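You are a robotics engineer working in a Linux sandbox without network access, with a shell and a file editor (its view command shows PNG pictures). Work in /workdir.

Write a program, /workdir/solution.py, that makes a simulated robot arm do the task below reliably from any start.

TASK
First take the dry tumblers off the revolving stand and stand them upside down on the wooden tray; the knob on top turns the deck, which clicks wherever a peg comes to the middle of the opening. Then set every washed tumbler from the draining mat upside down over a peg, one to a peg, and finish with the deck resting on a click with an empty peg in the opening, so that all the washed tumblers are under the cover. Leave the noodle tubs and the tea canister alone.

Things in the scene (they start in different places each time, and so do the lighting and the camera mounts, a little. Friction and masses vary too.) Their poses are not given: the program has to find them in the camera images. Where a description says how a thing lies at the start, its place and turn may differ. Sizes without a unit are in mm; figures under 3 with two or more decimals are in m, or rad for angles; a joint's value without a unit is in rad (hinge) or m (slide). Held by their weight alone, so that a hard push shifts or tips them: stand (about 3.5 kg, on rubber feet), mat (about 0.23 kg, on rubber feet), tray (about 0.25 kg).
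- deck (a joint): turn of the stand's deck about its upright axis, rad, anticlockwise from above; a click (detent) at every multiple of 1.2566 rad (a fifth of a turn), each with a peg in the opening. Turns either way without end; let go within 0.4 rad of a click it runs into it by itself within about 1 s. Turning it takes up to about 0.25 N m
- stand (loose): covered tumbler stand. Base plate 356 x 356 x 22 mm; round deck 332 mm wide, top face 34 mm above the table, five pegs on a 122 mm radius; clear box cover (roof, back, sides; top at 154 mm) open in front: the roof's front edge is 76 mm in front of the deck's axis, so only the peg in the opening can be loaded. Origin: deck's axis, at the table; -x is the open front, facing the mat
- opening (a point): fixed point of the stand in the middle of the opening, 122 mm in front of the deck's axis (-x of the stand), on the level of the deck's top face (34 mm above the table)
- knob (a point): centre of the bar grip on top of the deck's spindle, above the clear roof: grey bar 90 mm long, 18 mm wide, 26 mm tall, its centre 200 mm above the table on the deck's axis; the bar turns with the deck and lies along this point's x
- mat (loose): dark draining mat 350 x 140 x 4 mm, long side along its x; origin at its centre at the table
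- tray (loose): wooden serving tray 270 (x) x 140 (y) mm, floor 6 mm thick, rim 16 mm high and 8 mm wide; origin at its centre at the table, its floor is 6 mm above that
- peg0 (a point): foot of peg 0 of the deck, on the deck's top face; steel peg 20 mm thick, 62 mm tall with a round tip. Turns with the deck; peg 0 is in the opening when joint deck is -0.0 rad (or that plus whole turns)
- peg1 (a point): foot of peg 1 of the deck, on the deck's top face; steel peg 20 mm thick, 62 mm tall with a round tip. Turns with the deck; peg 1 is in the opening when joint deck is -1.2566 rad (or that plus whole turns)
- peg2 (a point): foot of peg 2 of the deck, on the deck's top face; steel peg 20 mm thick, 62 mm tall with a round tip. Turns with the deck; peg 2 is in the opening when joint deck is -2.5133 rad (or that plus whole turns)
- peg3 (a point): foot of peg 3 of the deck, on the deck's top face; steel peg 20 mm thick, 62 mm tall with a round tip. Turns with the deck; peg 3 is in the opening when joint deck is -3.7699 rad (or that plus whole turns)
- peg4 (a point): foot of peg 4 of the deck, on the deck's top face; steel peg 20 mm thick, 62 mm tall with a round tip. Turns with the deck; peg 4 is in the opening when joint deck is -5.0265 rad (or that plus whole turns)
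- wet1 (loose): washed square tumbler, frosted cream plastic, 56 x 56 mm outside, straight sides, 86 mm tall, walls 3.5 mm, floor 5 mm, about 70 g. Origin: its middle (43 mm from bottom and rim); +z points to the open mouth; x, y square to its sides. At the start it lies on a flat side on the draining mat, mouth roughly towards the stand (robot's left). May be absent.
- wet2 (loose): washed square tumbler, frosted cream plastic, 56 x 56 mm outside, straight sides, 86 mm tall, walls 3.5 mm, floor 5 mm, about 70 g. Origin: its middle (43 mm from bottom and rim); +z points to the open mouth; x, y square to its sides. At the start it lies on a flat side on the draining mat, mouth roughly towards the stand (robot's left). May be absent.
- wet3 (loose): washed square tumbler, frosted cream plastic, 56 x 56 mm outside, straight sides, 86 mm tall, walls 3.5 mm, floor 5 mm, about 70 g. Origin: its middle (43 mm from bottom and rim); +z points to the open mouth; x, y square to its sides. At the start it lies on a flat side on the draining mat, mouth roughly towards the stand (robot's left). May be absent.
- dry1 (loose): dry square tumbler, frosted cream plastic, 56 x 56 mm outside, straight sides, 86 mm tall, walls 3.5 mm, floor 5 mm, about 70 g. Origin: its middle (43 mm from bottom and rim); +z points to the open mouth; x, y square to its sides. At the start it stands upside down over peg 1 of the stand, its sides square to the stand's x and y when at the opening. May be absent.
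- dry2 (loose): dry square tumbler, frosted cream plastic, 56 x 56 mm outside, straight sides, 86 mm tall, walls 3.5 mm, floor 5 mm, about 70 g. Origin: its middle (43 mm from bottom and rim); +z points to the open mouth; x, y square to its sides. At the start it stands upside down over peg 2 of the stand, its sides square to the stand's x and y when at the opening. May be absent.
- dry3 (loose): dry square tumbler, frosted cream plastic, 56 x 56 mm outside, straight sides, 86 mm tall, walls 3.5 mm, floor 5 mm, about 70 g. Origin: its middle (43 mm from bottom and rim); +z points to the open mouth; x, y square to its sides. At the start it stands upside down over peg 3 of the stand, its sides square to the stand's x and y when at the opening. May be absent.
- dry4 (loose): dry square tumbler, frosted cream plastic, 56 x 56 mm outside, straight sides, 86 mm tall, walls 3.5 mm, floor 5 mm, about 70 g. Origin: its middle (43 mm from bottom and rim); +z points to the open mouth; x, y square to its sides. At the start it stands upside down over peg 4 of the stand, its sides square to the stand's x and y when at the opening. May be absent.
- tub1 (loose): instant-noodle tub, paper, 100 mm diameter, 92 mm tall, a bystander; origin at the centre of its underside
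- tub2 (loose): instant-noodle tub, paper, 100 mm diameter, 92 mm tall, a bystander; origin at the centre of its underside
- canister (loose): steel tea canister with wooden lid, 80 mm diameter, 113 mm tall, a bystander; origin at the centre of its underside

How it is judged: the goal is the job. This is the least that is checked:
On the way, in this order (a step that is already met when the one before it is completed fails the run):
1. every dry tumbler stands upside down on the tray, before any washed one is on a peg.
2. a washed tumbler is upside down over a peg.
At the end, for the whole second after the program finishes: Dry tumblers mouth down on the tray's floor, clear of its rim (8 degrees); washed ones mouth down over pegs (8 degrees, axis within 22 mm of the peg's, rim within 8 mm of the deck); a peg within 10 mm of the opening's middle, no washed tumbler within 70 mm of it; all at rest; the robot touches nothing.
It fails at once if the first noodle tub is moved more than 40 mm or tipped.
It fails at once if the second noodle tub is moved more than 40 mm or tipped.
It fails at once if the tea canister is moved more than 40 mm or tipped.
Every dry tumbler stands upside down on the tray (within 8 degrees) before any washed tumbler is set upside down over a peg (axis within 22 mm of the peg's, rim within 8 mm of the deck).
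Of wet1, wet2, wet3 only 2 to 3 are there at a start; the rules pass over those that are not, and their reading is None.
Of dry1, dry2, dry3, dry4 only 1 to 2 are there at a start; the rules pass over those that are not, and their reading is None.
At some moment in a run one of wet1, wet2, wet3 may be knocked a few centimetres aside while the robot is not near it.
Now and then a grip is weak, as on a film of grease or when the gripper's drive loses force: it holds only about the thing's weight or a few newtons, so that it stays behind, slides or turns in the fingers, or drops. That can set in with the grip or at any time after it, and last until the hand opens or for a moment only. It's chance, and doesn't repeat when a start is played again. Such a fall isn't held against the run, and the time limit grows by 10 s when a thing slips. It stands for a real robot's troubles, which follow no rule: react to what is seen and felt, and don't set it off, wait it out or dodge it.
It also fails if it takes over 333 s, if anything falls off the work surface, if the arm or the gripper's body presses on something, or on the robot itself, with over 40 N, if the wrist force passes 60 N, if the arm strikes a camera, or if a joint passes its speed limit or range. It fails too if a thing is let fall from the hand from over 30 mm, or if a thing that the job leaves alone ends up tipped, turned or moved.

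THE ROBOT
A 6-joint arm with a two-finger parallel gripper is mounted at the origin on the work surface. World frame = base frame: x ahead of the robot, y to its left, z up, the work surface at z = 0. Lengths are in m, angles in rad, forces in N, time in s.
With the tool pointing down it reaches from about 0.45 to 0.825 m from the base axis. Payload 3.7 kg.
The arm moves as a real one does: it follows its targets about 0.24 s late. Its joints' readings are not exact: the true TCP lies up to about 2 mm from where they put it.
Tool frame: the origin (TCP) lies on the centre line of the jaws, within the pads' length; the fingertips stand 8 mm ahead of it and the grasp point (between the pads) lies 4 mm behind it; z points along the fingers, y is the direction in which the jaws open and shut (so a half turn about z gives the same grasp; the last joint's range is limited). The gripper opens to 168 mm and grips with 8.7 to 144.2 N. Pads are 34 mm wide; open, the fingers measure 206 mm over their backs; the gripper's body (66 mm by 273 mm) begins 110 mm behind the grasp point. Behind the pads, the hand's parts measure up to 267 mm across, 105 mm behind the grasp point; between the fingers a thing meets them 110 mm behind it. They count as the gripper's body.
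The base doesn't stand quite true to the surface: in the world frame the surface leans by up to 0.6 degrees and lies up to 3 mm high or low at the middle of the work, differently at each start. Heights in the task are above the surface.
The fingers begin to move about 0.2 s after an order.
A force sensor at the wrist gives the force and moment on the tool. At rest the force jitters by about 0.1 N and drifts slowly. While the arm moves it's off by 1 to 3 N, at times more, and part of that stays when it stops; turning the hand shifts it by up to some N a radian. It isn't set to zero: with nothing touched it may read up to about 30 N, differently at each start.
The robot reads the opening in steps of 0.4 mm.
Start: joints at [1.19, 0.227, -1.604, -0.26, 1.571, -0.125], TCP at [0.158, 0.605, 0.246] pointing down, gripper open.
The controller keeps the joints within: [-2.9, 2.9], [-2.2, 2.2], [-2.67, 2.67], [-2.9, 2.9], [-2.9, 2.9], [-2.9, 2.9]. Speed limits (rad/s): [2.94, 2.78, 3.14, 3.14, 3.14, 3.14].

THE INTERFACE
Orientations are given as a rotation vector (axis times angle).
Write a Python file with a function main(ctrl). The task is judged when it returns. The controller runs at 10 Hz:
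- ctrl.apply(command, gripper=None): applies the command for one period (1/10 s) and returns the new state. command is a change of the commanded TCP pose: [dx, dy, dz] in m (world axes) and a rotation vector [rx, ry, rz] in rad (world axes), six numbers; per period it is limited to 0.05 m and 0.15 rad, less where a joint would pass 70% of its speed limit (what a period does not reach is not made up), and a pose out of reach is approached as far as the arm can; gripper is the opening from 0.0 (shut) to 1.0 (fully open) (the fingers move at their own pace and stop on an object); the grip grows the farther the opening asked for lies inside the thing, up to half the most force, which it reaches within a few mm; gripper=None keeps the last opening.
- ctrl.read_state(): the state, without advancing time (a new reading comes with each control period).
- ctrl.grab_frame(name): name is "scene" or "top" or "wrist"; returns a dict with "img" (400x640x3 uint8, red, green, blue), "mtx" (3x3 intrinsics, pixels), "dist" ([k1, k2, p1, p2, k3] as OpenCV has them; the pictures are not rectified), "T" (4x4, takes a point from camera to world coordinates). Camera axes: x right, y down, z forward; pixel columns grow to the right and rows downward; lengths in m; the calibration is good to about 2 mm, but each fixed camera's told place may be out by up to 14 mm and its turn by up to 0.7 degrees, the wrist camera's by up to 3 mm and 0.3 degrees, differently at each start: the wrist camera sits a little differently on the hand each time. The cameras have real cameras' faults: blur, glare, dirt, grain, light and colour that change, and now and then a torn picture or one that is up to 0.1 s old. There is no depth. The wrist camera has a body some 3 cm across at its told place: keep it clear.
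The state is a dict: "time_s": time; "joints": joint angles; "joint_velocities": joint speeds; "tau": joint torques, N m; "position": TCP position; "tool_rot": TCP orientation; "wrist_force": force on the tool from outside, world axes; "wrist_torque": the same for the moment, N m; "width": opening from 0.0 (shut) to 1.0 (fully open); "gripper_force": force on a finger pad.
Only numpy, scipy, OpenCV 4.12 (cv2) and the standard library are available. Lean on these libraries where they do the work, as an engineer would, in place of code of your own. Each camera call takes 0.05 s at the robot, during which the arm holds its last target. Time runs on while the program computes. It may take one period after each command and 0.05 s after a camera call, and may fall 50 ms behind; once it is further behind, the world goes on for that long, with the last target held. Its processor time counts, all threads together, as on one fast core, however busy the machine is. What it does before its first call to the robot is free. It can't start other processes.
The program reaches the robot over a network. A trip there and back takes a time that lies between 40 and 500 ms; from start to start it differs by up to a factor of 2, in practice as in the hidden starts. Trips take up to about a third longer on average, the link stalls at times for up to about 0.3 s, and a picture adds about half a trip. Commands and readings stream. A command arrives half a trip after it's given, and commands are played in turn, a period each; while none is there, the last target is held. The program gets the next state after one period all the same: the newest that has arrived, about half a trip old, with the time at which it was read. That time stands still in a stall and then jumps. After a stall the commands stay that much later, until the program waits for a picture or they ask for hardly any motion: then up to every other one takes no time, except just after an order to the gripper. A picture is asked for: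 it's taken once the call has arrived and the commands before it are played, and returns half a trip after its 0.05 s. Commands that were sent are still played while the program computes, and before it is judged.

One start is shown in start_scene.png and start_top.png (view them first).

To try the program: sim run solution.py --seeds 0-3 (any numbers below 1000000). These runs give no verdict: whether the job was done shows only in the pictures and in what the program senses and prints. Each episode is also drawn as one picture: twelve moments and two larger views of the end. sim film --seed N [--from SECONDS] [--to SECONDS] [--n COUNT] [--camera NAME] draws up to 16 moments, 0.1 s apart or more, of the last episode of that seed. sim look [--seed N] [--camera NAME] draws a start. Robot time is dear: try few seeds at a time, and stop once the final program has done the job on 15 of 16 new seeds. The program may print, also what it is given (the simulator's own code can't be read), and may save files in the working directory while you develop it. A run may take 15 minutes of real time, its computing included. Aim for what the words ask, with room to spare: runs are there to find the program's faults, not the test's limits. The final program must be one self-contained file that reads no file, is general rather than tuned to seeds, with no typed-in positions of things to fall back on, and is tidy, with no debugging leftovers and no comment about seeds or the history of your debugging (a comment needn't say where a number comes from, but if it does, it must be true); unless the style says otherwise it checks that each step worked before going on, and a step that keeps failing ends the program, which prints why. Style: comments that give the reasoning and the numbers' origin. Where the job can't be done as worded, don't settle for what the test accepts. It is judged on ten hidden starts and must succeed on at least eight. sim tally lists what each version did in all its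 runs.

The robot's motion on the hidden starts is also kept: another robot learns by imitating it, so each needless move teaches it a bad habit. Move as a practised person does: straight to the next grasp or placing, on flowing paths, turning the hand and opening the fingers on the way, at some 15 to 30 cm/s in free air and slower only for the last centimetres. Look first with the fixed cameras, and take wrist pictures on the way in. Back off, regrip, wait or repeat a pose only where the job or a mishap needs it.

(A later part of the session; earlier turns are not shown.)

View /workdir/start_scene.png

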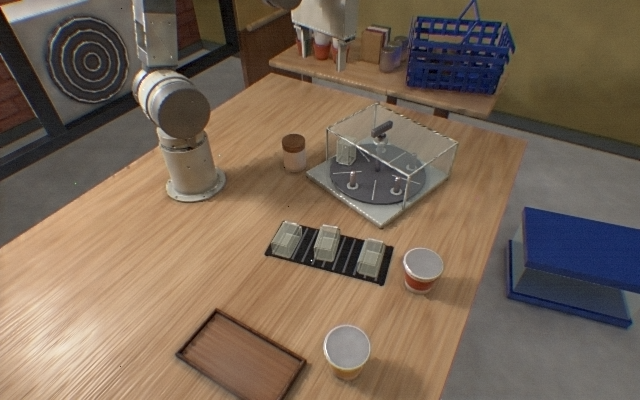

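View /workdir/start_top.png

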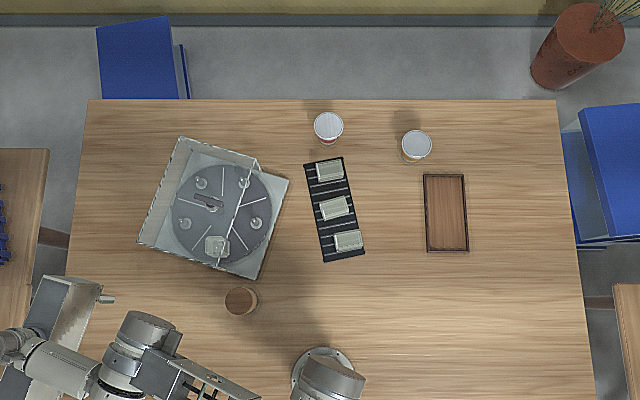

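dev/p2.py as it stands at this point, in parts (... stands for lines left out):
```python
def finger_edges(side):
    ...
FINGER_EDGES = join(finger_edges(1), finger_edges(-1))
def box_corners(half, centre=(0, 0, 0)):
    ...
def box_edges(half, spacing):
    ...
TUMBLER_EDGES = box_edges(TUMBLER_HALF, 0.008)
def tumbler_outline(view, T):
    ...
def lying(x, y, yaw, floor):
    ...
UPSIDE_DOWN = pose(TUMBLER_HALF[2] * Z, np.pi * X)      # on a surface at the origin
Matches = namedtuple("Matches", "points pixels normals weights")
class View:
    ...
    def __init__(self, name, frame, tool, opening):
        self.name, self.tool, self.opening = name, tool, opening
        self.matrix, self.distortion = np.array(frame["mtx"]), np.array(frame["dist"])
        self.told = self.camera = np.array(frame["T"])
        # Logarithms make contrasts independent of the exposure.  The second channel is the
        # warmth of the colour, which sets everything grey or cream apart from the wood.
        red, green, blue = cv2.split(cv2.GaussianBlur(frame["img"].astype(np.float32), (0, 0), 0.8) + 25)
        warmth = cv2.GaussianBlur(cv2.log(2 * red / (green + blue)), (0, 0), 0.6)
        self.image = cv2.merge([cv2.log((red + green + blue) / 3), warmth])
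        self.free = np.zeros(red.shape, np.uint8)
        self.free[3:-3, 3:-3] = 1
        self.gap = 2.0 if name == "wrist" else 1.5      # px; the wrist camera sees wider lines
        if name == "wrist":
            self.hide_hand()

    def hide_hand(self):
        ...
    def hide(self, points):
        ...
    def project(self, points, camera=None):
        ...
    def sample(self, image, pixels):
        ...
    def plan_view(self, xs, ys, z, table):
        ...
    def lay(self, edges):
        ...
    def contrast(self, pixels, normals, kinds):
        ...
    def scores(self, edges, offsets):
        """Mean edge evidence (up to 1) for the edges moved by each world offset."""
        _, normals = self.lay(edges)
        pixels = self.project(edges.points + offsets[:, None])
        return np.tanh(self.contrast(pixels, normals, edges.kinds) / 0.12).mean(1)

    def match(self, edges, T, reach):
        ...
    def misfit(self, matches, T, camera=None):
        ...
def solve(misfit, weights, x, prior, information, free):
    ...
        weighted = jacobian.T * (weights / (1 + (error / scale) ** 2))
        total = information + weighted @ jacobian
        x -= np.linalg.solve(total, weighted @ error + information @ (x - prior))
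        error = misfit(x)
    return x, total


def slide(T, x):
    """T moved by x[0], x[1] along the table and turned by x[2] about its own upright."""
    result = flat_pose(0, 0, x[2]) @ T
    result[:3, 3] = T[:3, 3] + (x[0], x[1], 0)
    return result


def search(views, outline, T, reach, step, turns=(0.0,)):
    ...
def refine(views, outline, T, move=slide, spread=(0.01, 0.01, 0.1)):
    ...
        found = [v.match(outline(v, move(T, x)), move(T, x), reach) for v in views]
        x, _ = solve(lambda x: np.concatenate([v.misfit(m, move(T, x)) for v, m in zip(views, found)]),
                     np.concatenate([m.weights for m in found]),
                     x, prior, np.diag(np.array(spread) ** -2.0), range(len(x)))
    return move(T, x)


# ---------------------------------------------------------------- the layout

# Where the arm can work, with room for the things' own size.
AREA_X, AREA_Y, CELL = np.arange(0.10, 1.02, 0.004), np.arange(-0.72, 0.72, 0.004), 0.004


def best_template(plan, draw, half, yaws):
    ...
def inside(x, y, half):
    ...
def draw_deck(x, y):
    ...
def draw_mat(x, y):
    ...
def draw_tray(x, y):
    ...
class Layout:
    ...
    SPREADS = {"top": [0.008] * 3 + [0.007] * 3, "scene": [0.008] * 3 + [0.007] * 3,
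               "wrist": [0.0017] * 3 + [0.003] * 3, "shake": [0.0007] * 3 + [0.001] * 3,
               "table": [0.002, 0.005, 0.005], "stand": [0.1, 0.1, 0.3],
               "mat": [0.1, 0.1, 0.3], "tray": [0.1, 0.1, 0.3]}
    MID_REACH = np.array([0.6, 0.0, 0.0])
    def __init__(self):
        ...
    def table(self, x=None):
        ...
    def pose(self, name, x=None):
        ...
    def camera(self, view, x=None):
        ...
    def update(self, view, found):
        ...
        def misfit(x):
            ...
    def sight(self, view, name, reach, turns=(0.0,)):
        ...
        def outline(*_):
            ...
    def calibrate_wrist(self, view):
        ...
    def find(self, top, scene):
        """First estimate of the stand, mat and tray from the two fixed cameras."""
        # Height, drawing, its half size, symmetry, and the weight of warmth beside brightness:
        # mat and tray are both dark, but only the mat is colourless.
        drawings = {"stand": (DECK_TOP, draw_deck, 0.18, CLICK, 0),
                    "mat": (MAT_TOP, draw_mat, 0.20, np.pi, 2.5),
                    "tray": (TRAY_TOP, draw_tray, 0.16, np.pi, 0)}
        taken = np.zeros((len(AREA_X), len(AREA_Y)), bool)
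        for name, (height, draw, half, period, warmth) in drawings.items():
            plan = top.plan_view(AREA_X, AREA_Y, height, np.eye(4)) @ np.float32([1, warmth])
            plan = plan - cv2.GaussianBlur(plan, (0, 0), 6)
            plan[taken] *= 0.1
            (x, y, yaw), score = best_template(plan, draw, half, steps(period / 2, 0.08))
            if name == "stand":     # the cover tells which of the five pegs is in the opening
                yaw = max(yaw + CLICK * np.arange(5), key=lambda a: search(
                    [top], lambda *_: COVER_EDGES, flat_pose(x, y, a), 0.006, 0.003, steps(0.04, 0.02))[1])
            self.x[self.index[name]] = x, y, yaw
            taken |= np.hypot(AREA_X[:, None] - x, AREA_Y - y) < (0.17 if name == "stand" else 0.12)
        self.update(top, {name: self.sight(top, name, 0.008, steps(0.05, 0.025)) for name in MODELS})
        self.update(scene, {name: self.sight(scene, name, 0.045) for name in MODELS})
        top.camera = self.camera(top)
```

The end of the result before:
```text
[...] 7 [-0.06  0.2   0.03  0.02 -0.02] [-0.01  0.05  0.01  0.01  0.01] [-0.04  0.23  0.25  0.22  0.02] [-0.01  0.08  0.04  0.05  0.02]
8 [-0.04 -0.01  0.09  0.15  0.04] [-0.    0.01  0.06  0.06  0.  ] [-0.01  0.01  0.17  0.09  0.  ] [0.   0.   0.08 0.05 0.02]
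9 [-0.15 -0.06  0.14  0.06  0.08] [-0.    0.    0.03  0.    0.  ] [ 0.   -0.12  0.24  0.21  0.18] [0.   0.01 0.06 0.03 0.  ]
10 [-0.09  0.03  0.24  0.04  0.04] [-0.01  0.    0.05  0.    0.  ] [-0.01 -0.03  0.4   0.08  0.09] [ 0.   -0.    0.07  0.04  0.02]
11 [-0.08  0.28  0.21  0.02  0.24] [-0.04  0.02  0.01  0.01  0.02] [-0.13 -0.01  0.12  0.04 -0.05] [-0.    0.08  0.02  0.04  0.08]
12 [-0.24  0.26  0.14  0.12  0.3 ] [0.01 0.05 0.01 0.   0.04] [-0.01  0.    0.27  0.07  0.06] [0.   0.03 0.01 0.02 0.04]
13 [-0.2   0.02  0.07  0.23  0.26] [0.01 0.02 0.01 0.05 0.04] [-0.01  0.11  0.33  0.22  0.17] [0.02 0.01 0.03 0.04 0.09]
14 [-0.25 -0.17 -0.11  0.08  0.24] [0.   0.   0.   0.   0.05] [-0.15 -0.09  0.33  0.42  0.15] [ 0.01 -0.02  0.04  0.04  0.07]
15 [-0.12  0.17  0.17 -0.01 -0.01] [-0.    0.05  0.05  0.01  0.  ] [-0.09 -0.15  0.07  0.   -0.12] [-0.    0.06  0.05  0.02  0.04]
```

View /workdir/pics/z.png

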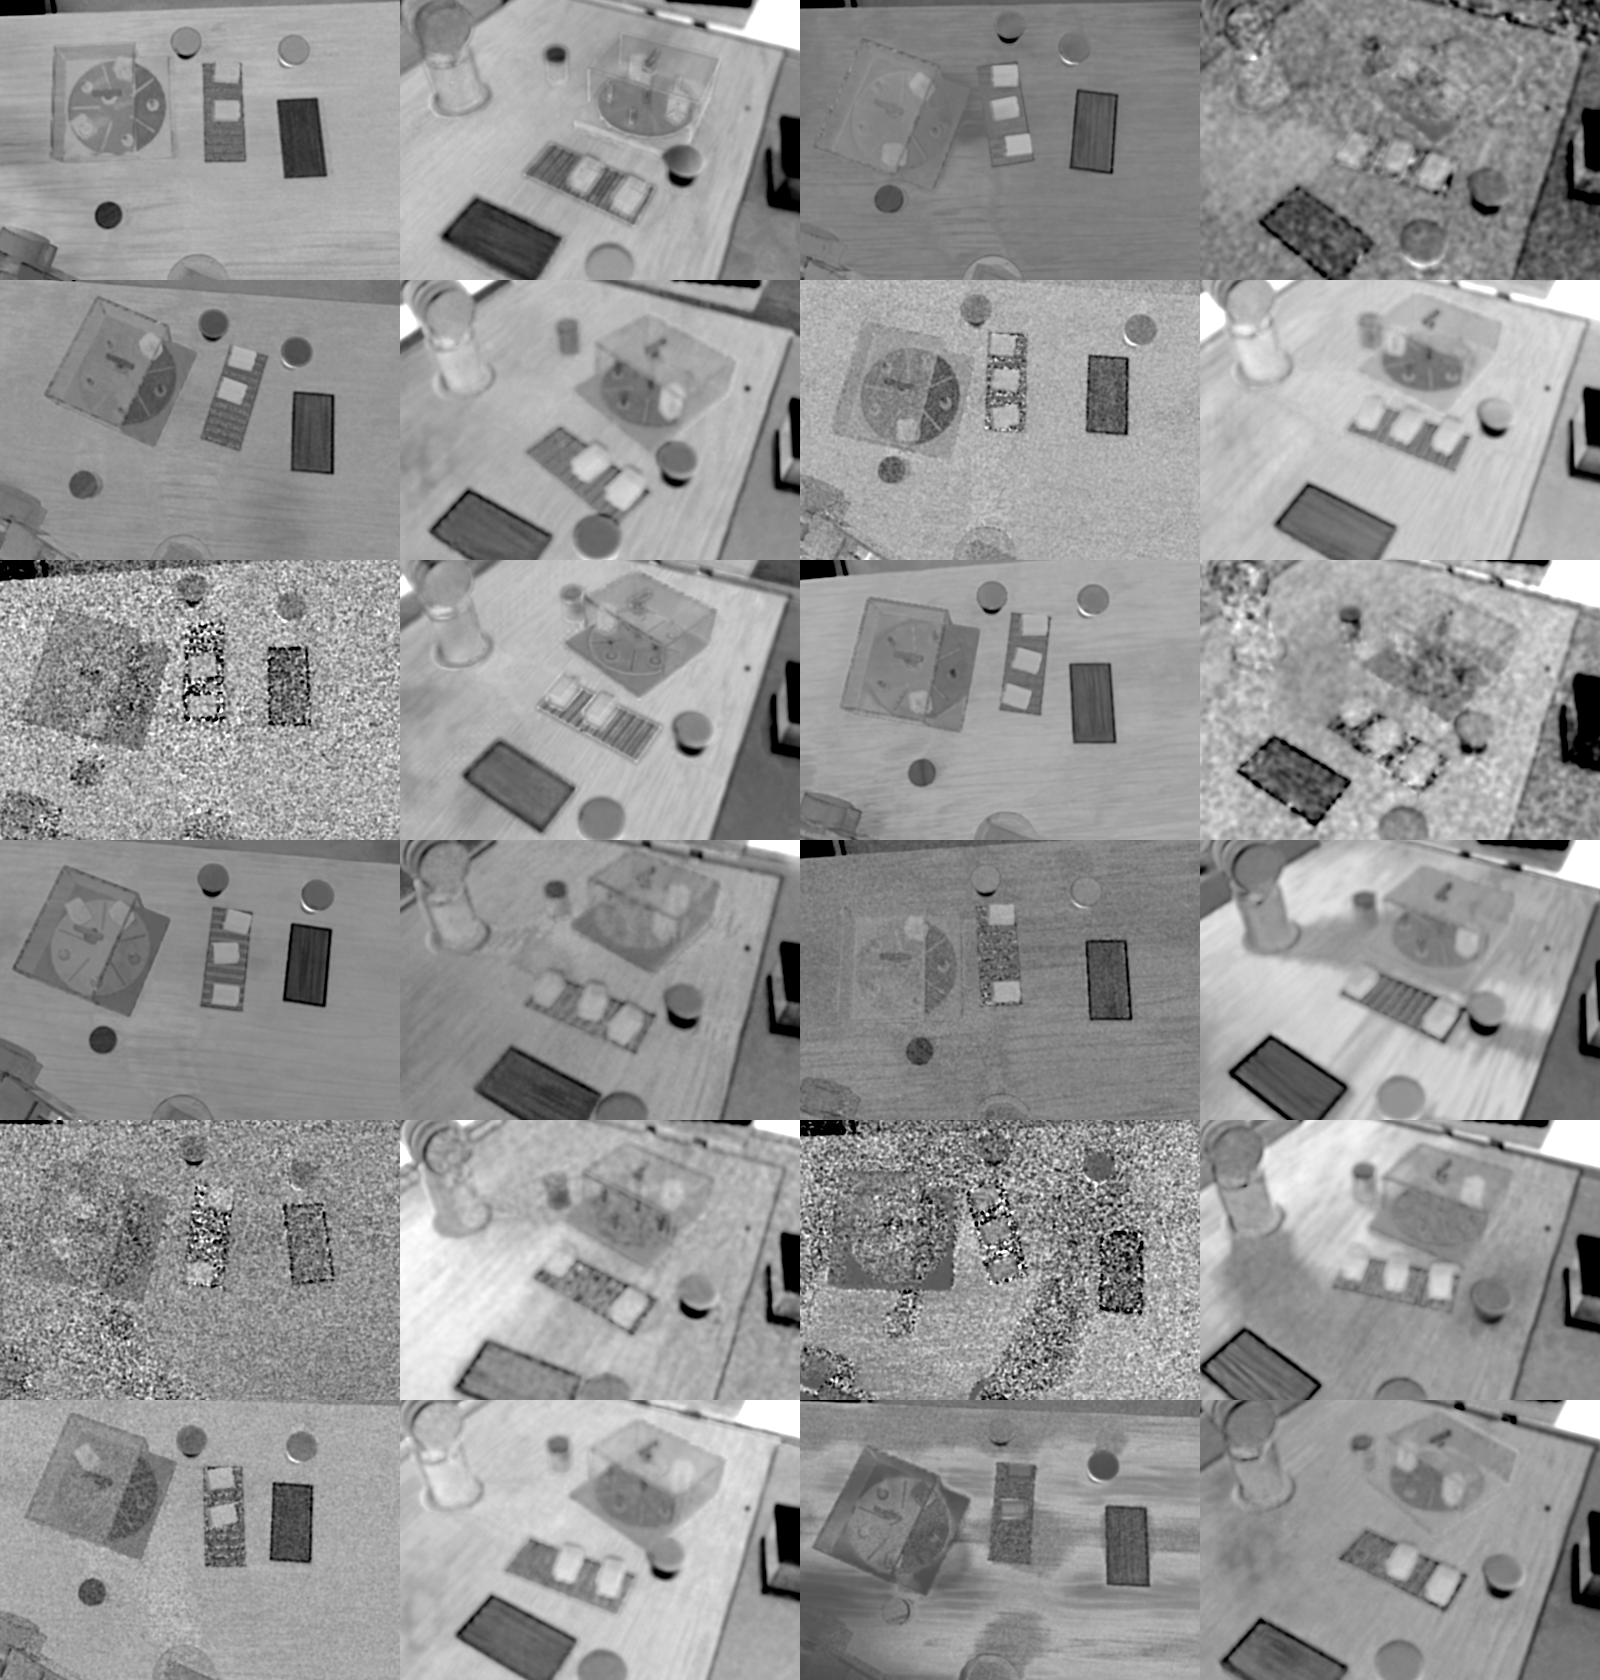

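```bash
cd /workdir; python3 - <<'E'
s=open('dev/p2.py').read()
s=s.replace('''        # Logarithms make contrasts independent of the exposure.  The second channel is the
        # warmth of the colour, which sets everything grey or cream apart from the wood.
''','''        # Channels: brightness; warmth, which sets grey and cream apart from wood; yellowness,
        # which sets cream apart from grey.  Logarithms make contrasts independent of exposure.
''').replace('''        warmth = cv2.GaussianBlur(cv2.log(2 * red / (green + blue)), (0, 0), 0.6)
        self.image = cv2.merge([cv2.log((red + green + blue) / 3), warmth])
''','''        colour = [cv2.GaussianBlur(cv2.log(c), (0, 0), 0.6) for c in (2 * red / (green + blue), green / blue)]
        self.image = cv2.merge([cv2.log((red + green + blue) / 3), *colour])
''').replace('np.float32([1, warmth])','np.float32([1, warmth, 0])')
a=s.index('def slide(');b=s.index('# ---------------------------------------------------------------- the layout')
s=s[:a]+'''LEVEL = np.eye(3)


def slide(T, x, axes):
    """T moved by x[0] and x[1] along the first two axes and turned by x[2] about the third."""
    result = pose(rotvec=x[2] * axes[2]) @ T
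    result[:3, 3] = T[:3, 3] + x[0] * axes[0] + x[1] * axes[1]
    return result


def search(views, outline, T, reach, step, turns=(0.0,), axes=LEVEL):
    """Best pose near T on a grid of shifts and turns, and its score."""
    offsets = np.array(list(itertools.product(steps(reach, step), repeat=2))) @ axes[:2]
    best = (T, -np.inf)
    for turn in turns:
        turned = slide(T, (0, 0, turn), axes)
        score = np.mean([v.scores(moved(turned, outline(v, turned)), offsets) for v in views], 0)
        if score.max() > best[1]:
            best = (shifted(turned, offsets[score.argmax()]), score.max())
    return best


def refine(views, outline, T, axes=LEVEL):
    """Pull a roughly right pose onto the edges."""
    x = prior = np.zeros(3)
    for reach in (3.5, 2.0):
        guess = slide(T, x, axes)
        found = [v.match(outline(v, guess), guess, reach) for v in views]
        x, _ = solve(lambda x: np.concatenate([v.misfit(m, slide(T, x, axes)) for v, m in zip(views, found)]),
                     np.concatenate([m.weights for m in found]),
                     x, prior, np.diag(np.array([0.004, 0.004, 0.06]) ** -2), range(3))
    return slide(T, x, axes)


'''+s[b:]
s=s.replace('''        return np.tanh(self.contrast(pixels, normals, edges.kinds) / 0.12).mean(1)''','''        # Hidden points count as fair evidence, so that a fit neither seeks nor shuns the mask.
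        evidence = np.tanh(self.contrast(pixels, normals, edges.kinds) / 0.15)
        return np.where(self.sample(self.free, pixels), evidence, 0.3).mean(1)''')
open('dev/p2.py','w').write(s)
E
cat > dev/p3.py <<'E'


# ---------------------------------------------------------------- the arm

# Link lengths fitted to logged joint readings and TCP poses.  Joints 2 to 4 are parallel,
# joint 5 turns about the wrist link, and joint 6 about the tool's axis.
SHOULDER, UPPER_ARM, FOREARM, WRIST_LINK, TOOL_LENGTH, SIDE_OFFSET = 0.3096, 0.3346, 0.3257, 0.2302, 0.3054, 0.078
JOINT_LIMITS = np.array([2.9, 2.2, 2.67, 2.9, 2.9, 2.9])
PERIOD, FULL_OPENING, GRASP_POINT = 0.1, 0.168, -0.004
# The controller drops whatever exceeds 1.5 rad/s of tool turn or 70 % of a joint's speed
# limit (1.95 rad/s at least), so stay well below both.
TURN_SPEED, JOINT_SPEED = 1.35, 1.6
FAST, NEAR, SLOW = 0.28, 0.13, 0.04     # m/s: free air, beside things, the last centimetre

Posture = namedtuple("Posture", "joints wrist link joint4")
Waypoint = namedtuple("Waypoint", "pose speed opening", defaults=(FAST, None))


def posture(T):
    """Inverse kinematics (elbow up, as at the start) of one tool pose or a stack of them."""
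    position, x_axis, z_axis = T[..., :3, 3], T[..., :3, 0], T[..., :3, 2]
    wrist = position - TOOL_LENGTH * z_axis
    radius = np.maximum(np.hypot(wrist[..., 0], wrist[..., 1]), SIDE_OFFSET)
    q1 = np.arctan2(wrist[..., 1], wrist[..., 0]) - np.arcsin(SIDE_OFFSET / radius)
    ahead = np.stack([np.cos(q1), np.sin(q1), np.zeros_like(q1)], -1)
    pitch = np.arctan2(-z_axis[..., 2], (z_axis * ahead).sum(-1))
    link = np.sin(pitch)[..., None] * ahead + np.cos(pitch)[..., None] * Z
    joint4 = wrist - WRIST_LINK * link
    out, up = (joint4 * ahead).sum(-1), joint4[..., 2] - SHOULDER
    q3 = -np.arccos(np.clip((out ** 2 + up ** 2 - UPPER_ARM ** 2 - FOREARM ** 2) / (2 * UPPER_ARM * FOREARM), -1, 1))
    q2 = np.arctan2(out, up) - np.arctan2(-FOREARM * np.sin(q3), UPPER_ARM + FOREARM * np.cos(q3))
    q5 = np.arccos(np.clip(-(z_axis * np.cross(Z, ahead)).sum(-1), -1, 1))
    q6 = np.arctan2((np.cross(link, x_axis) * z_axis).sum(-1), (link * x_axis).sum(-1))
    return Posture(np.stack([q1, q2, q3, pitch - q2 + q3, q5, q6], -1), wrist, link, joint4)


def reachable(T):
    """Within the joints' range, clear of the singular postures and of the robot's own column."""
    arm = posture(T)
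    q = arm.joints
    return ((np.abs(q) < JOINT_LIMITS - 0.08).all(-1) & (q[..., 2] < -0.3) & (np.sin(q[..., 4]) > 0.35)
            & (np.linalg.norm(arm.joint4[..., :2], axis=-1) > 0.19))


def to_coordinates(T):
    """Position, tool axis and joint 6: blending these never takes joint 6 past its range."""
    return np.r_[T[:3, 3], T[:3, 2], posture(T).joints[5]]


def from_coordinates(u):
    T = np.tile(np.eye(4), (len(u), 1, 1))
    T[:, :3, 3], T[:, :3, 2] = u[:, :3], unit(u[:, 3:6])
    T[:, :3, 0] = Rotation.from_rotvec(T[:, :3, 2] * u[:, 6:]).apply(posture(T).link)
    T[:, :3, 1] = np.cross(T[:, :3, 2], T[:, :3, 0])
    return T


def rounded_path(poses, n=8):
    """Coordinates along the legs through poses, corners rounded, and the leg each lies on.

    A corner takes at most 25 mm of the first and the last leg, which lead out of and
    into tight places, and half of any other leg.
    """
    u = np.array([to_coordinates(T) for T in poses])
    lengths = np.linalg.norm(np.diff(u[:, :3], axis=0), axis=1) + 1e-9
    share = np.full(len(lengths), 0.5)
    share[[0, -1]] = np.minimum(0.5, 0.025 / lengths[[0, -1]])
    s = np.linspace(0, 1, n + 1)[1:, None]
    path, legs = [u[:1]], [0]
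    for i in range(len(lengths)):
        last = i == len(lengths) - 1
        leave = u[i + 1] + (0 if last else share[i]) * (u[i] - u[i + 1])
        path.append(path[-1][-1] + s * (leave - path[-1][-1]))
        legs += [i] * n
        if not last:
            enter = u[i + 1] + share[i + 1] * (u[i + 2] - u[i + 1])
            path.append((1 - s) ** 2 * leave + 2 * s * (1 - s) * u[i + 1] + s ** 2 * enter)
            legs += [i] * (n // 2) + [i + 1] * (n // 2)
    return np.concatenate(path), np.array(legs)


class Interrupted(Exception):
    """A move was broken off."""


class Bumped(Interrupted):
    """The wrist felt more force than the move allows."""


class GripLost(Interrupted):
    """The fingers have closed on nothing."""


class Arm:
    """Streams smooth moves and watches force and grip while it does."""

    def __init__(self, ctrl):
        self.ctrl = ctrl
        self.state = ctrl.read_state()
        self.target = self.tool
        self.asked_opening = self.opening
        self.held_width = None
        self.tare()

    @property
    def tool(self):
        return pose(self.state["position"], self.state["tool_rot"])

    @property
    def opening(self):
        return self.state["width"] * FULL_OPENING

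    @property
    def force(self):
        return self.state["wrist_force"] - self.free_force

    def tare(self):
        """The force sensor has an offset; call this whenever the hand is slow and free."""
        self.free_force = np.array(self.state["wrist_force"])

    def step(self, T=None, opening=None):
        T = self.target if T is None else T
        turn = Rotation.from_matrix(T[:3, :3] @ self.target[:3, :3].T).as_rotvec()
        self.asked_opening = self.asked_opening if opening is None else opening
        self.state = self.ctrl.apply(np.r_[T[:3, 3] - self.target[:3, 3], turn],
                                     None if opening is None else min(opening / FULL_OPENING, 1.0))
        self.target = T

    def watch(self, force_limit):
        if np.linalg.norm(self.force) > force_limit:
            # The target is ahead of the arm; going back to where it touched takes the load off.
            self.move([Waypoint(self.tool)], np.inf)
            raise Bumped
        if self.held_width and self.opening < self.held_width - 0.006:
            self.held_width = None
            raise GripLost

    def move(self, waypoints, force_limit=20.0):
        """Run through the waypoints without stopping; each gives its leg's speed and opening."""
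        u, legs = rounded_path([self.target] + [w.pose for w in waypoints])
        T = from_coordinates(u)
        turns = Rotation.from_matrix(T[1:, :3, :3] @ np.swapaxes(T[:-1, :3, :3], 1, 2)).magnitude()
        durations = np.max([np.linalg.norm(np.diff(u[:, :3], axis=0), axis=1)
                            / np.array([w.speed for w in waypoints])[legs[1:]], turns / TURN_SPEED,
                            np.abs(np.diff(posture(T).joints, axis=0)).max(1) / JOINT_SPEED], 0)
        clock = np.r_[0, np.cumsum(durations + 1e-6)]
        # Averaging the progress over 0.4 s rounds off every change of speed, start and stop too.
        distance = np.r_[0, np.cumsum(np.linalg.norm(np.diff(u[:, :3], axis=0), axis=1) + 0.1 * turns + 1e-9)]
        times = np.arange(PERIOD, clock[-1] + 0.5, PERIOD)[:, None] - np.linspace(0, 0.4, 9)
        progress = np.interp(times, clock, distance).mean(1)
        targets = from_coordinates(np.column_stack([np.interp(progress, distance, c) for c in u.T]))
        for target, leg in zip(targets, np.interp(progress, distance, legs).astype(int)):
            opening = waypoints[leg].opening
            self.step(target, None if opening == self.asked_opening else opening)
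            self.watch(force_limit)

    def set_opening(self, opening):
        """Move the fingers and wait until they get there or stop on something."""
        self.held_width = None
        self.step(opening=opening)
        start = before = self.opening
        for _ in range(25):
            self.step()
            stopped = abs(self.opening - before) < 0.0005 and self.state["gripper_force"] > 5
            if abs(self.opening - opening) < 0.003 or (stopped and self.opening < start - 0.002):
                break
            before = self.opening

    def grip(self, width):
        """Close on a thing of the given width; whether it is there.

        Asking for 10 mm less gives the full grip and makes a loss show in the opening.
        """
        self.set_opening(width - 0.010)
        if abs(self.opening - width) < 0.004:
            self.held_width = width
        return self.held_width is not None

    def picture(self, name):
        frame = self.ctrl.grab_frame(name)
        self.state = self.ctrl.read_state()
        return View(name, frame, self.tool, self.opening)


# ---------------------------------------------------------------- keeping clear of things

def solid(T, half, radius=0.0):
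    """A box about pose T whose upright sides are grown by radius (a cylinder, if it is thin)."""
    return inv(T), np.array(half), radius


def upright(T, radius, height):
    return solid(T @ pose(height / 2 * Z), (0, 0, height / 2), radius)


def spheres(xs, ys, zs, radius):
    return np.array(list(itertools.product(xs, ys, zs, [radius])))


# The hand as spheres in the tool frame.  The wrist camera's place is the one it reports;
# the radii of the wrist and of joint 4 are generous estimates from pictures.
HAND_BODY = np.concatenate([
    spheres((-0.022, 0.022), steps(0.125, 0.025), [-0.120], 0.012),
    spheres([0], steps(0.105, 0.035), (-0.147, -0.185), 0.036),
    spheres([0.087], [-0.019], [-0.211], 0.025),
    spheres([0], [0], (-0.24, -TOOL_LENGTH), 0.05)])
JOINT4_RADIUS = 0.085
TUMBLER_SPHERES = spheres((-0.021, 0, 0.021), (-0.021, 0, 0.021), steps(0.036, 0.024), 0.009)
TUMBLER_SPHERES = spheres((-0.021, 0.021), (-0.021, 0.021), np.linspace(-0.036, 0.036, 5), 0.009)


def hand_spheres(opening, load=None):
    """Spheres of the hand and, given its pose in the tool frame, of a tumbler in it."""
    side = opening / 2 + 0.0095
    parts = [HAND_BODY, spheres((-0.009, 0.009), (-side, side), np.arange(0, -0.11, -0.018), 0.0095)]
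    if load is not None:
        parts.append(np.column_stack([transform(load, TUMBLER_SPHERES[:, :3]), TUMBLER_SPHERES[:, 3]]))
    return np.concatenate(parts)


def clearance(poses, hand, solids):
    """Least distance of hand and joint 4 from the solids at each pose; -1 if out of reach."""
    centres = np.concatenate([transform(poses, hand[:, :3]), posture(poses).joint4[:, None]], 1)
    points = centres.reshape(-1, 3).T.astype(np.float32)
    least = np.full(points.shape[1], np.inf, np.float32)
    for to_solid, half, radius in solids:
        to_solid = to_solid.astype(np.float32)
        beyond = np.maximum(np.abs(to_solid[:3, :3] @ points + to_solid[:3, 3:]) - np.float32(half)[:, None], 0)
        sideways = np.maximum(np.sqrt(beyond[0] ** 2 + beyond[1] ** 2) - np.float32(radius), 0)
        least = np.minimum(least, sideways ** 2 + beyond[2] ** 2)
    gaps = np.sqrt(least).reshape(len(poses), -1) - np.r_[hand[:, 3], JOINT4_RADIUS]
    return np.where(reachable(poses), gaps.min(1), -1.0)


def route(start, goal, hand, solids):
    """The lowest way from start to goal that keeps 25 mm (or what its ends have) from everything."""
    a, b = to_coordinates(start), to_coordinates(goal)
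    wanted = min(0.025, clearance(np.array([start, goal]), hand, solids).min() - 0.003)
    best = (-np.inf, None)
    for rise, shares in itertools.product((0, 0.03, 0.06, 0.10, 0.15, 0.22), ((0.25, 0.75), (0.0, 1.0))):
        vias = a + np.array(shares)[:, None] * (b - a)
        vias[:, 2] = np.maximum(vias[:, 2], (max(a[2], b[2]) if rise or not shares[0] else 0) + rise)
        vias[:, 3:] = a[3:] + np.array([[0.25], [0.8]]) * (b[3:] - a[3:])
        vias = list(from_coordinates(vias))
        gap = clearance(from_coordinates(rounded_path([start, *vias, goal], 4)[0]), hand, solids).min()
        if gap >= wanted:
            return vias
        best = max(best, (gap, vias), key=lambda option: option[0])
    if best[0] < min(0.0, wanted):
        raise Failure("there is no free way to the next pose")
    return best[1]
E
cat > dev/probe2.py <<'E'
import pickle,time
def main(ctrl):
    LOG=[];VS=[]
    ap=ctrl.apply
    class C:
        def read_state(s): return ctrl.read_state()
        def apply(s,c,g=None):
            st=ctrl.apply(c,g);LOG.append((arm.target,st,g));return st
        def grab_frame(s,n):
            f=ctrl.grab_frame(n);VS.append((n,f,ctrl.read_state()));return f
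    np.set_printoptions(precision=4,suppress=True,linewidth=170)
    arm=Arm(C());L=Layout()
    top,scene,wr=[arm.picture(n) for n in ('top','scene','wrist')]
    L.calibrate_wrist(wr);L.find(top,scene)
    def look(names,wait=2):
        for _ in range(wait): arm.step()
        v=arm.picture('wrist');v.camera=L.camera(v);arm.tare()
        L.update(v,{n:L.sight(v,n,.03) for n in names});print(arm.state['time_s'],L.x[12:18],L.x[24:],flush=True);return v
    def down(T,z,yaw=0,tilt=0,spin=0): return T@flat_pose(0,0,yaw,z)@pose(rotvec=(np.pi-tilt)*Y)@pose(rotvec=spin*Z)
    def trace(n0):
        for t,s,g in LOG[n0:]: print('  %.2f'%s['time_s'],t[:3,3],s['position'],np.round(s['wrist_force']-arm.free_force,1),np.round(s['wrist_torque'],2),'%.4f %.1f'%(s['width']*.168,s['gripper_force']))
    try:
        S=L.pose('stand')
        arm.move([Waypoint(shifted(arm.target,[.1,-.05,.06]),FAST,.05),Waypoint(down(S,.28,np.pi))])
        look(['stand']);S=L.pose('stand');n=len(LOG)
        arm.move([Waypoint(down(S,.201,np.pi),NEAR)]);print(arm.grip(.018))
        arm.move([Waypoint(down(S,.201,np.pi-CLICK))],45);arm.set_opening(.05);trace(n)
        look(['stand'],0)
        P=S@peg_foot(0)
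        arm.move([Waypoint(down(S,.28,np.pi-CLICK),NEAR),Waypoint(down(P,.22,0),FAST,.09),Waypoint(down(P,.13,0))])
        look(['stand']);P=L.pose('stand')@peg_foot(0)
        arm.move([Waypoint(down(P,.0455),NEAR)]);print(arm.grip(.056))
        Tr=L.pose('tray');Tr=Tr@flat_pose(0,0,0 if Tr[0,0]>0 else np.pi)
        arm.move([Waypoint(down(P,.15),NEAR),Waypoint(down(Tr,.13,np.pi/2))])
        look(['tray']);Tr=L.pose('tray');Tr=Tr@flat_pose(0,0,0 if Tr[0,0]>0 else np.pi)
        arm.move([Waypoint(down(Tr,.0575,np.pi/2),NEAR)]);n=len(LOG)
        try: arm.move([Waypoint(down(Tr,.0465,np.pi/2),.006)],12)
        except Bumped: print('bump')
        for _ in range(5):arm.step()
        trace(n);arm.set_opening(.09);look(['tray'],0)
        M=L.pose('mat');M=M@flat_pose(0,0,0 if M[0,0]>0 else np.pi)
        top.camera=L.camera(top);scene.camera=L.camera(scene)
        W,_=search([top,scene],tumbler_outline,M@lying(0,0,np.pi/2,.004),.03,.004,steps(.3,.1))
        def gr(W): 
            z=-Z*np.cos(.52)+W[:3,2]*np.sin(.52);y=np.cross(z,W[:3,2]);y=unit(y);return pose_from_axes(W[:3,3]-.0065*W[:3,2]+.004*z,y,z)
        G=gr(W)
        arm.move([Waypoint(down(Tr,.16,np.pi/2),NEAR),Waypoint(G@pose(-.09*Z))])
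        v=look(['mat']);W2,sc=search([v],tumbler_outline,W,.02,.002,steps(.2,.05));W2=refine([v],tumbler_outline,W2);print(sc,inv(W)@W2);W=W2;G=gr(W)
        arm.move([Waypoint(G,NEAR)]);print(arm.grip(.056))
        P=L.pose('stand')@peg_foot(0)
        def pl(): return min([P@flat_pose(0,0,k*np.pi/2)@UPSIDE_DOWN@inv(W)@G for k in range(4)],key=lambda T:-T[:3,2]@P[:3,0])
        arm.move([Waypoint(shifted(G,.09*Z),NEAR),Waypoint(shifted(pl(),.085*Z))])
        look(['stand']);P=L.pose('stand')@peg_foot(0)
        arm.move([Waypoint(shifted(pl(),.006*Z),NEAR)]);n=len(LOG)
        try: arm.move([Waypoint(shifted(pl(),-.005*Z),.006)],12)
        except Bumped: print('bump')
        for _ in range(5):arm.step()
        trace(n);arm.set_opening(.09);look(['stand'],0);arm.picture('scene');arm.picture('top')
        arm.move([Waypoint(arm.target@pose(-.08*Z),NEAR)]);look(['stand'])
    finally:
        pickle.dump((LOG,VS,L.x),open('data/probe2.pkl','wb'))
E
sed -i '/^TUMBLER_SPHERES = spheres((-0.021, 0, /d' dev/p3.py
cat dev/p1.py dev/p2.py dev/p3.py dev/probe2.py > dev/run.py; sim run dev/run.py --seeds 1
```

```text
seed 1: ran (36.27 s, 0.28 s of it while the program computed)
  peaks (forces smoothed over 0.04 s; joint_speed as a share of its limit): {'wrist_N': 32.09, 'joint_speed': 0.43}
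  printed:
    3.525 [ 0.0025  0.0004 -0.0002  0.0027  0.001   0.0012] [-0.0004  0.0049  0.0039  0.5863  0.2518  1.586   0.5678 -0.1095 -0.0136  0.4696 -0.368   0.0164]
    True
      3.62 [0.5897 0.2521 0.2815] [0.5887 0.2535 0.2826] [ 0.3  0.  -0.1] [-0.08 -0.02 -0.04] 0.0501 0.0
      3.73 [0.5896 0.2521 0.2794] [0.589  0.2532 0.2822] [ 0.3  0.2 -0.3] [-0.08  0.   -0.03] 0.0501 0.0
      3.83 [0.5894 0.252  0.2743] [0.5897 0.253  0.2816] [0.3 0.1 0.6] [-0.07 -0.03 -0.04] 0.0501 0.0
      3.92 [0.5892 0.2519 0.2664] [0.5899 0.2528 0.2788] [-0.4  0.2  0.5] [-0.08 -0.01 -0.04] 0.0501 0.0
      4.03 [0.5888 0.2517 0.2555] [0.5896 0.2525 0.2723] [-0.7  0.1  0.4] [-0.08 -0.   -0.04] 0.0501 0.0
      4.12 [0.5884 0.2515 0.2426] [0.5893 0.2524 0.2649] [ 0.5 -0.2  1.2] [-0.07 -0.01 -0.04] 0.0501 0.0
      4.22 [0.588  0.2513 0.2296] [0.589  0.2523 0.2545] [ 0.3 -0.5  0.6] [-0.08 -0.02 -0.04] 0.0501 0.0
      4.33 [0.5876 0.2511 0.2184] [0.5885 0.252  0.2416] [ 0.3 -0.2  0.3] [-0.07 -0.01 -0.03] 0.0501 0.0
      4.42 [0.5873 0.251  0.21  ] [0.588  0.2517 0.2307] [ 0.4 -0.4  0.3] [-0.08 -0.01 -0.04] 0.0501 0.0
      4.52 [0.5872 0.2509 0.2046] [0.5874 0.2514 0.22  ] [ 0.6  0.2 -0.1] [-0.07 -0.02 -0.03] 0.0501 0.0
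      4.62 [0.5871 0.2509 0.2021] [0.5872 0.2511 0.2115] [ 0.8 -0.2 -0.3] [-0.07 -0.02 -0.04] 0.0501 0.0
      4.71 [0.5871 0.2509 0.2019] [0.5872 0.251  0.2072] [ 0.5 -0.8 -0.6] [-0.07 -0.01 -0.03] 0.0501 0.0
      4.82 [0.5871 0.2509 0.2019] [0.5872 0.2509 0.2043] [ 0.2  0.1 -0.3] [-0.05 -0.02 -0.04] 0.0501 0.0
      4.92 [0.5871 0.2509 0.2019] [0.5874 0.2509 0.2033] [ 0.1 -0.   0.1] [-0.05 -0.02 -0.04] 0.0484 0.0
      5.02 [0.5871 0.2509 0.2019] [0.5874 0.2509 0.203 ] [ 0.1 -0.2  0.4] [-0.07 -0.02 -0.04] 0.0367 0.0
      5.12 [0.5871 0.2509 0.2019] [0.5874 0.2509 0.2026] [ 0.3 -0.1  0.4] [-0.05 -0.02 -0.05] 0.0205 0.0
      5.22 [0.5871 0.2509 0.2019] [0.5876 0.2507 0.2026] [-4.5 -1.6  8.9] [-0.48  1.59 -0.  ] 0.0176 72.1
      5.33 [0.5871 0.2509 0.2019] [0.5876 0.2507 0.2026] [-4.5 -1.7  8.9] [-0.47  1.59 -0.04] 0.0176 72.1
      5.42 [0.5871 0.2509 0.2019] [0.5876 0.2507 0.2026] [-4.4 -1.5  8.7] [-0.47  1.59 -0.03] 0.0176 72.1
      5.52 [0.5871 0.2509 0.2019] [0.5876 0.2507 0.2026] [-4.4 -1.7  8.9] [-0.48  1.59  0.02] 0.0176 72.1
      5.62 [0.5871 0.2509 0.2019] [0.5876 0.2507 0.2026] [-5.1 -1.6  8.9] [-0.52  1.7   0.06] 0.0176 72.1
      5.72 [0.5871 0.2509 0.2019] [0.5876 0.2507 0.2026] [-6.  -1.9  9.1] [-0.59  1.97  0.12] 0.0176 72.1
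      5.83 [0.5871 0.2509 0.2019] [0.5876 0.2507 0.2026] [-7.9 -2.3 10. ] [-0.7   2.45  0.2 ] 0.0176 72.1
      5.92 [0.5871 0.2509 0.2019] [0.5876 0.2507 0.2026] [-10.6  -2.3  10.8] [-0.82  3.11  0.28] 0.0176 72.1
      6.02 [0.5871 0.2509 0.2019] [0.5875 0.2508 0.2026] [-12.4  -3.7  13. ] [-1.29  3.73  0.33] 0.0176 72.1
      6.12 [0.5871 0.2509 0.2019] [0.5875 0.2508 0.2026] [-14.9  -4.4  15.7] [-1.53  4.47  0.31] 0.0176 72.1
      6.22 [0.5871 0.2509 0.2019] [0.5875 0.2508 0.2025] [-17.9  -5.   18.9] [-1.78  5.21  0.21] 0.0176 72.1
      6.32 [0.5871 0.2509 0.2019] [0.5874 0.2508 0.2025] [-20.6  -6.2  19.5] [-1.96  5.9   0.07] 0.0176 72.1
      6.42 [0.5871 0.2509 0.2019] [0.5874 0.2509 0.2025] [-21.7  -5.9  22.3] [-2.11  6.54 -0.08] 0.0176 72.1
      6.53 [0.5871 0.2509 0.2019] [0.5873 0.251  0.2025] [-22.4  -6.6  21.9] [-2.04  6.61 -0.18] 0.0176 72.1
      6.62 [0.5871 0.2509 0.2019] [0.5873 0.251  0.2026] [-22.6  -5.9  21.7] [-2.    6.7  -0.19] 0.0176 72.1
      6.72 [0.5871 0.2509 0.2019] [0.5873 0.251  0.2025] [-23.4  -6.6  22.5] [-2.    6.78 -0.16] 0.0176 72.1
      6.83 [0.5871 0.2509 0.2019] [0.5873 0.251  0.2025] [-23.5  -5.7  21.7] [-1.99  6.81 -0.13] 0.0176 72.1
      6.92 [0.5871 0.2509 0.2019] [0.5873 0.2511 0.2025] [-23.8  -5.6  22. ] [-1.98  6.82 -0.1 ] 0.0176 72.1
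      7.03 [0.5871 0.2509 0.2019] [0.5873 0.251  0.2024] [-1.1 -2.3 -1.6] [-0.3   0.08 -0.09] 0.0194 0.0
      7.12 [0.5871 0.2509 0.2019] [0.5872 0.251  0.2022] [-1.  -0.1  0.1] [-0.05  0.03 -0.09] 0.0311 0.0
      7.22 [0.5871 0.2509 0.2019] [0.5872 0.251  0.2021] [-0.7 -0.5  0.1] [-0.03  0.02 -0.09] 0.0462 0.0
      7.33 [0.5871 0.2509 0.2019] [0.5872 0.251  0.2021] [-0.7 -0.4  0.3] [-0.02  0.02 -0.09] 0.0494 0.0
    7.475 [ 0.0028  0.0007 -0.0004  0.004  -0.0003  0.0012] [-0.0006  0.0054  0.0041  0.5849  0.2525  1.5866  0.5666 -0.1088 -0.013   0.4686 -0.3674  0.017 ]
    10.325 [ 0.0028  0.0008 -0.0004  0.0048 -0.0004  0.0012] [-0.0007  0.0059  0.0039  0.585   0.2529  1.5867  0.5667 -0.1085 -0.0129  0.4687 -0.3671  0.0171]
    True
    15.475 [ 0.0036  0.0008 -0.0006  0.005  -0.0031  0.0028] [-0.0012  0.0075  0.0056  0.5845  0.2534  1.5835  0.5633 -0.1072 -0.02    0.4626 -0.3647  0.0134]
    bump
      16.57 [ 0.4629 -0.3651  0.0544] [ 0.4632 -0.3649  0.0608] [-0.   0.9 -0.9] [-0.01 -0.04  0.03] 0.0558 72.0
      16.68 [ 0.4629 -0.3651  0.0543] [ 0.4631 -0.3649  0.0574] [-0.2  0.6 -0.5] [-0.01 -0.05  0.01] 0.0558 72.0
      16.77 [ 0.4629 -0.3651  0.054 ] [ 0.4632 -0.3651  0.0561] [ 0.1  0.5 -0.3] [ 0.   -0.05  0.01] 0.0558 72.0
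      16.88 [ 0.4629 -0.3651  0.0537] [ 0.4633 -0.3652  0.0556] [-0.1  0.6 -0.1] [-0.01 -0.04  0.01] 0.0558 72.0
      16.98 [ 0.4629 -0.3651  0.0532] [ 0.4633 -0.3652  0.055 ] [-0.1  0.5  0. ] [-0.01 -0.04  0.02] 0.0558 72.0
      17.07 [ 0.4629 -0.3651  0.0526] [ 0.4632 -0.3652  0.0543] [-0.   0.5 -0.2] [-0.01 -0.04  0.01] 0.0558 72.0
      17.18 [ 0.4629 -0.3651  0.052 ] [ 0.4633 -0.3653  0.0538] [-0.9  1.8  6.1] [0.16 0.12 0.02] 0.0558 72.0
      17.27 [ 0.4629 -0.3651  0.0514] [ 0.4636 -0.3656  0.0538] [-1.8  2.1 11. ] [0.37 0.24 0.04] 0.0558 72.0
      17.37 [ 0.4629 -0.3651  0.0508] [ 0.4639 -0.366   0.0537] [-1.9  2.3 14.1] [0.53 0.28 0.03] 0.0558 72.0
      17.48 [ 0.4629 -0.3651  0.0502] [ 0.4643 -0.3664  0.0537] [-2.3  2.9 19.2] [0.74 0.31 0.03] 0.0558 72.0
      17.52 [ 0.4631 -0.3653  0.051 ] [ 0.4645 -0.3665  0.0537] [-2.3  3.  21.1] [0.83 0.35 0.02] 0.0558 72.0
      17.68 [ 0.4633 -0.3655  0.0517] [ 0.4647 -0.3668  0.0537] [-2.8  3.3 22.2] [1.03 0.44 0.02] 0.0558 72.0
      17.77 [ 0.4636 -0.3657  0.0525] [ 0.4647 -0.3668  0.0537] [-2.7  3.3 22.2] [1.01 0.44 0.02] 0.0558 72.0
      17.88 [ 0.4638 -0.3659  0.0533] [ 0.4647 -0.3667  0.0537] [-0.8  2.  15.4] [ 0.63 -0.06  0.01] 0.0558 72.0
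      17.98 [ 0.4639 -0.366   0.0537] [ 0.4646 -0.3667  0.0537] [1.1 0.  8.4] [-0.04 -0.55  0.01] 0.0558 72.0
      18.07 [ 0.4639 -0.366   0.0537] [ 0.4644 -0.3665  0.0537] [0.8 0.3 5.1] [-0.08 -0.35  0.  ] 0.0558 72.0
      18.16 [ 0.4639 -0.366   0.0537] [ 0.4643 -0.3664  0.0538] [ 0.6 -0.   4.6] [-0.09 -0.34  0.01] 0.0558 72.0
      18.27 [ 0.4639 -0.366   0.0537] [ 0.4641 -0.3663  0.0538] [0.7 0.3 3.7] [-0.03 -0.33  0.02] 0.0558 72.0
      18.38 [ 0.4639 -0.366   0.0537] [ 0.4639 -0.3661  0.0538] [0.6 0.2 3.6] [-0.05 -0.29  0.01] 0.0558 72.0
    19.125 [ 0.0038  0.0006 -0.0006  0.0042 -0.0038  0.0034] [-0.0012  0.0075  0.0063  0.5845  0.254   1.5823  0.5623 -0.1045 -0.0229  0.4612 -0.3606  0.0122]
    22.9667 [ 0.0041  0.001  -0.0005  0.0064 -0.0049  0.0038] [-0.0014  0.0073  0.0044  0.5849  0.2536  1.5819  0.5636 -0.1061 -0.0199  0.4616 -0.3616  0.0114]
    0.95022553 [[ 1.      0.     -0.     -0.0001]
     [-0.      1.     -0.0043 -0.0051]
     [ 0.      0.0043  1.     -0.0084]
     [ 0.      0.      0.      1.    ]]
    True
    28.5583 [ 0.0039  0.0009 -0.0006  0.0063 -0.0037  0.0045] [-0.001   0.0074  0.0045  0.5854  0.2534  1.5809  0.5638 -0.1063 -0.0206  0.4614 -0.3616  0.0108]
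    bump
      29.76 [0.5869 0.1343 0.0876] [0.5866 0.1347 0.0919] [-0.4  0.2 -0.7] [-2.76 -0.09  0.05] 0.0558 72.1
      29.86 [0.5869 0.1343 0.0875] [0.5869 0.1346 0.0897] [ 0.1  0.4 -0.1] [-2.73 -0.1   0.05] 0.0558 72.1
      29.96 [0.5869 0.1343 0.0872] [0.5872 0.1345 0.089 ] [ 0.1  0.4 -0.2] [-2.7  -0.1   0.04] 0.0558 72.1
      30.05 [0.5869 0.1343 0.0869] [0.5873 0.1345 0.0886] [-0.2  0.2  0.2] [-2.69 -0.09  0.04] 0.0558 72.1
      30.16 [0.5869 0.1343 0.0864] [0.5873 0.1345 0.0879] [-0.4  0.3 -0. ] [-2.68 -0.09  0.04] 0.0558 72.1
      30.26 [0.5869 0.1343 0.0858] [0.5871 0.1345 0.0873] [-0.3  0.4 -0. ] [-2.69 -0.09  0.05] 0.0558 72.1
      30.36 [0.5869 0.1343 0.0852] [0.5871 0.1345 0.0866] [-0.   0.5 -0.1] [-2.69 -0.08  0.05] 0.0558 72.1
      30.45 [0.5869 0.1343 0.0846] [0.587  0.1346 0.086 ] [ 0.1  0.5 -0.1] [-2.69 -0.1   0.05] 0.0558 72.1
      30.56 [0.5869 0.1343 0.084 ] [0.587  0.1346 0.0853] [0.  0.5 0. ] [-2.69 -0.1   0.05] 0.0558 72.1
      30.66 [0.5869 0.1343 0.0834] [0.587  0.1346 0.0847] [-0.1  0.4 -0. ] [-2.69 -0.09  0.05] 0.0558 72.1
      30.76 [0.5869 0.1343 0.0828] [0.587  0.1346 0.0841] [-0.2  0.4 -0.2] [-2.69 -0.09  0.05] 0.0558 72.1
      30.86 [0.5869 0.1343 0.0822] [0.587  0.1346 0.0835] [-0.1  0.3  0.1] [-2.69 -0.1   0.05] 0.0558 72.1
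      30.95 [0.5869 0.1343 0.0816] [0.587  0.1346 0.083 ] [ 0.   0.2 -0.1] [-2.69 -0.1   0.05] 0.0558 72.1
      31.05 [0.5869 0.1343 0.081 ] [0.587  0.1346 0.0824] [-0.2  0.4 -0.2] [-2.7  -0.1   0.05] 0.0558 72.1
      31.16 [0.5869 0.1343 0.0804] [0.5871 0.1345 0.0818] [-0.6  0.6  2.6] [-2.03 -0.1   0.12] 0.0558 72.1
      31.26 [0.5869 0.1343 0.0798] [0.5876 0.1346 0.0817] [-0.3  0.7  5.8] [-1.43 -0.17  0.08] 0.0558 72.1
      31.36 [0.5869 0.1343 0.0792] [0.5881 0.1346 0.0817] [-0.3  0.2  9.4] [-0.75 -0.18  0.09] 0.0558 72.1
      31.46 [0.5869 0.1343 0.0786] [0.5886 0.1347 0.0816] [-0.4 -0.  12.6] [-0.15 -0.14  0.11] 0.0558 72.1
      31.56 [0.5869 0.1343 0.078 ] [0.5892 0.1347 0.0816] [-0.4 -0.2 16.1] [0.56 0.   0.17] 0.0558 72.1
      31.66 [0.5873 0.1344 0.0788] [0.5897 0.1348 0.0816] [-0.5 -0.7 18.5] [1.09 0.11 0.18] 0.0558 72.1
      31.76 [0.5877 0.1345 0.0796] [0.5899 0.1348 0.0816] [-0.5 -0.4 18.1] [0.97 0.13 0.19] 0.0558 72.1
      31.86 [0.5881 0.1346 0.0804] [0.5898 0.1348 0.0816] [-0.9 -1.  17.3] [0.71 0.13 0.2 ] 0.0558 72.1
      31.96 [0.5885 0.1346 0.0812] [0.5898 0.1348 0.0816] [-0.7 -1.4 16. ] [0.34 0.09 0.17] 0.0558 72.1
      32.05 [0.5886 0.1347 0.0816] [0.5898 0.1348 0.0817] [-0.5 -1.1  9.5] [-0.92  0.05  0.11] 0.0558 72.1
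      32.16 [0.5886 0.1347 0.0816] [0.5897 0.1347 0.0818] [-0.3 -0.2  6.1] [-1.47 -0.06 -0.  ] 0.0558 72.1
      32.26 [0.5886 0.1347 0.0816] [0.5896 0.1347 0.0818] [-0.2  0.4  5.2] [-1.55 -0.1  -0.01] 0.0558 72.1
      32.35 [0.5886 0.1347 0.0816] [0.5893 0.1347 0.0818] [-0.3  1.   5.3] [-1.48 -0.11  0.01] 0.0558 72.1
      32.46 [0.5886 0.1347 0.0816] [0.5891 0.1346 0.0817] [-0.4  1.1  4.7] [-1.61 -0.12  0.05] 0.0558 72.1
    33.2083 [ 0.0039  0.0009 -0.0006  0.0063 -0.0036  0.0045] [-0.001   0.0074  0.0046  0.5855  0.2534  1.5808  0.5638 -0.1063 -0.0206  0.4614 -0.3616  0.0108]
    34.9417 [ 0.0039  0.0009 -0.0006  0.0063 -0.0035  0.0045] [-0.001   0.0074  0.0046  0.5855  0.2534  1.5808  0.5638 -0.1063 -0.0207  0.4614 -0.3616  0.0108]
seed 1 drawn, picture: /workdir/pics/film_18_1.png
1 run
```

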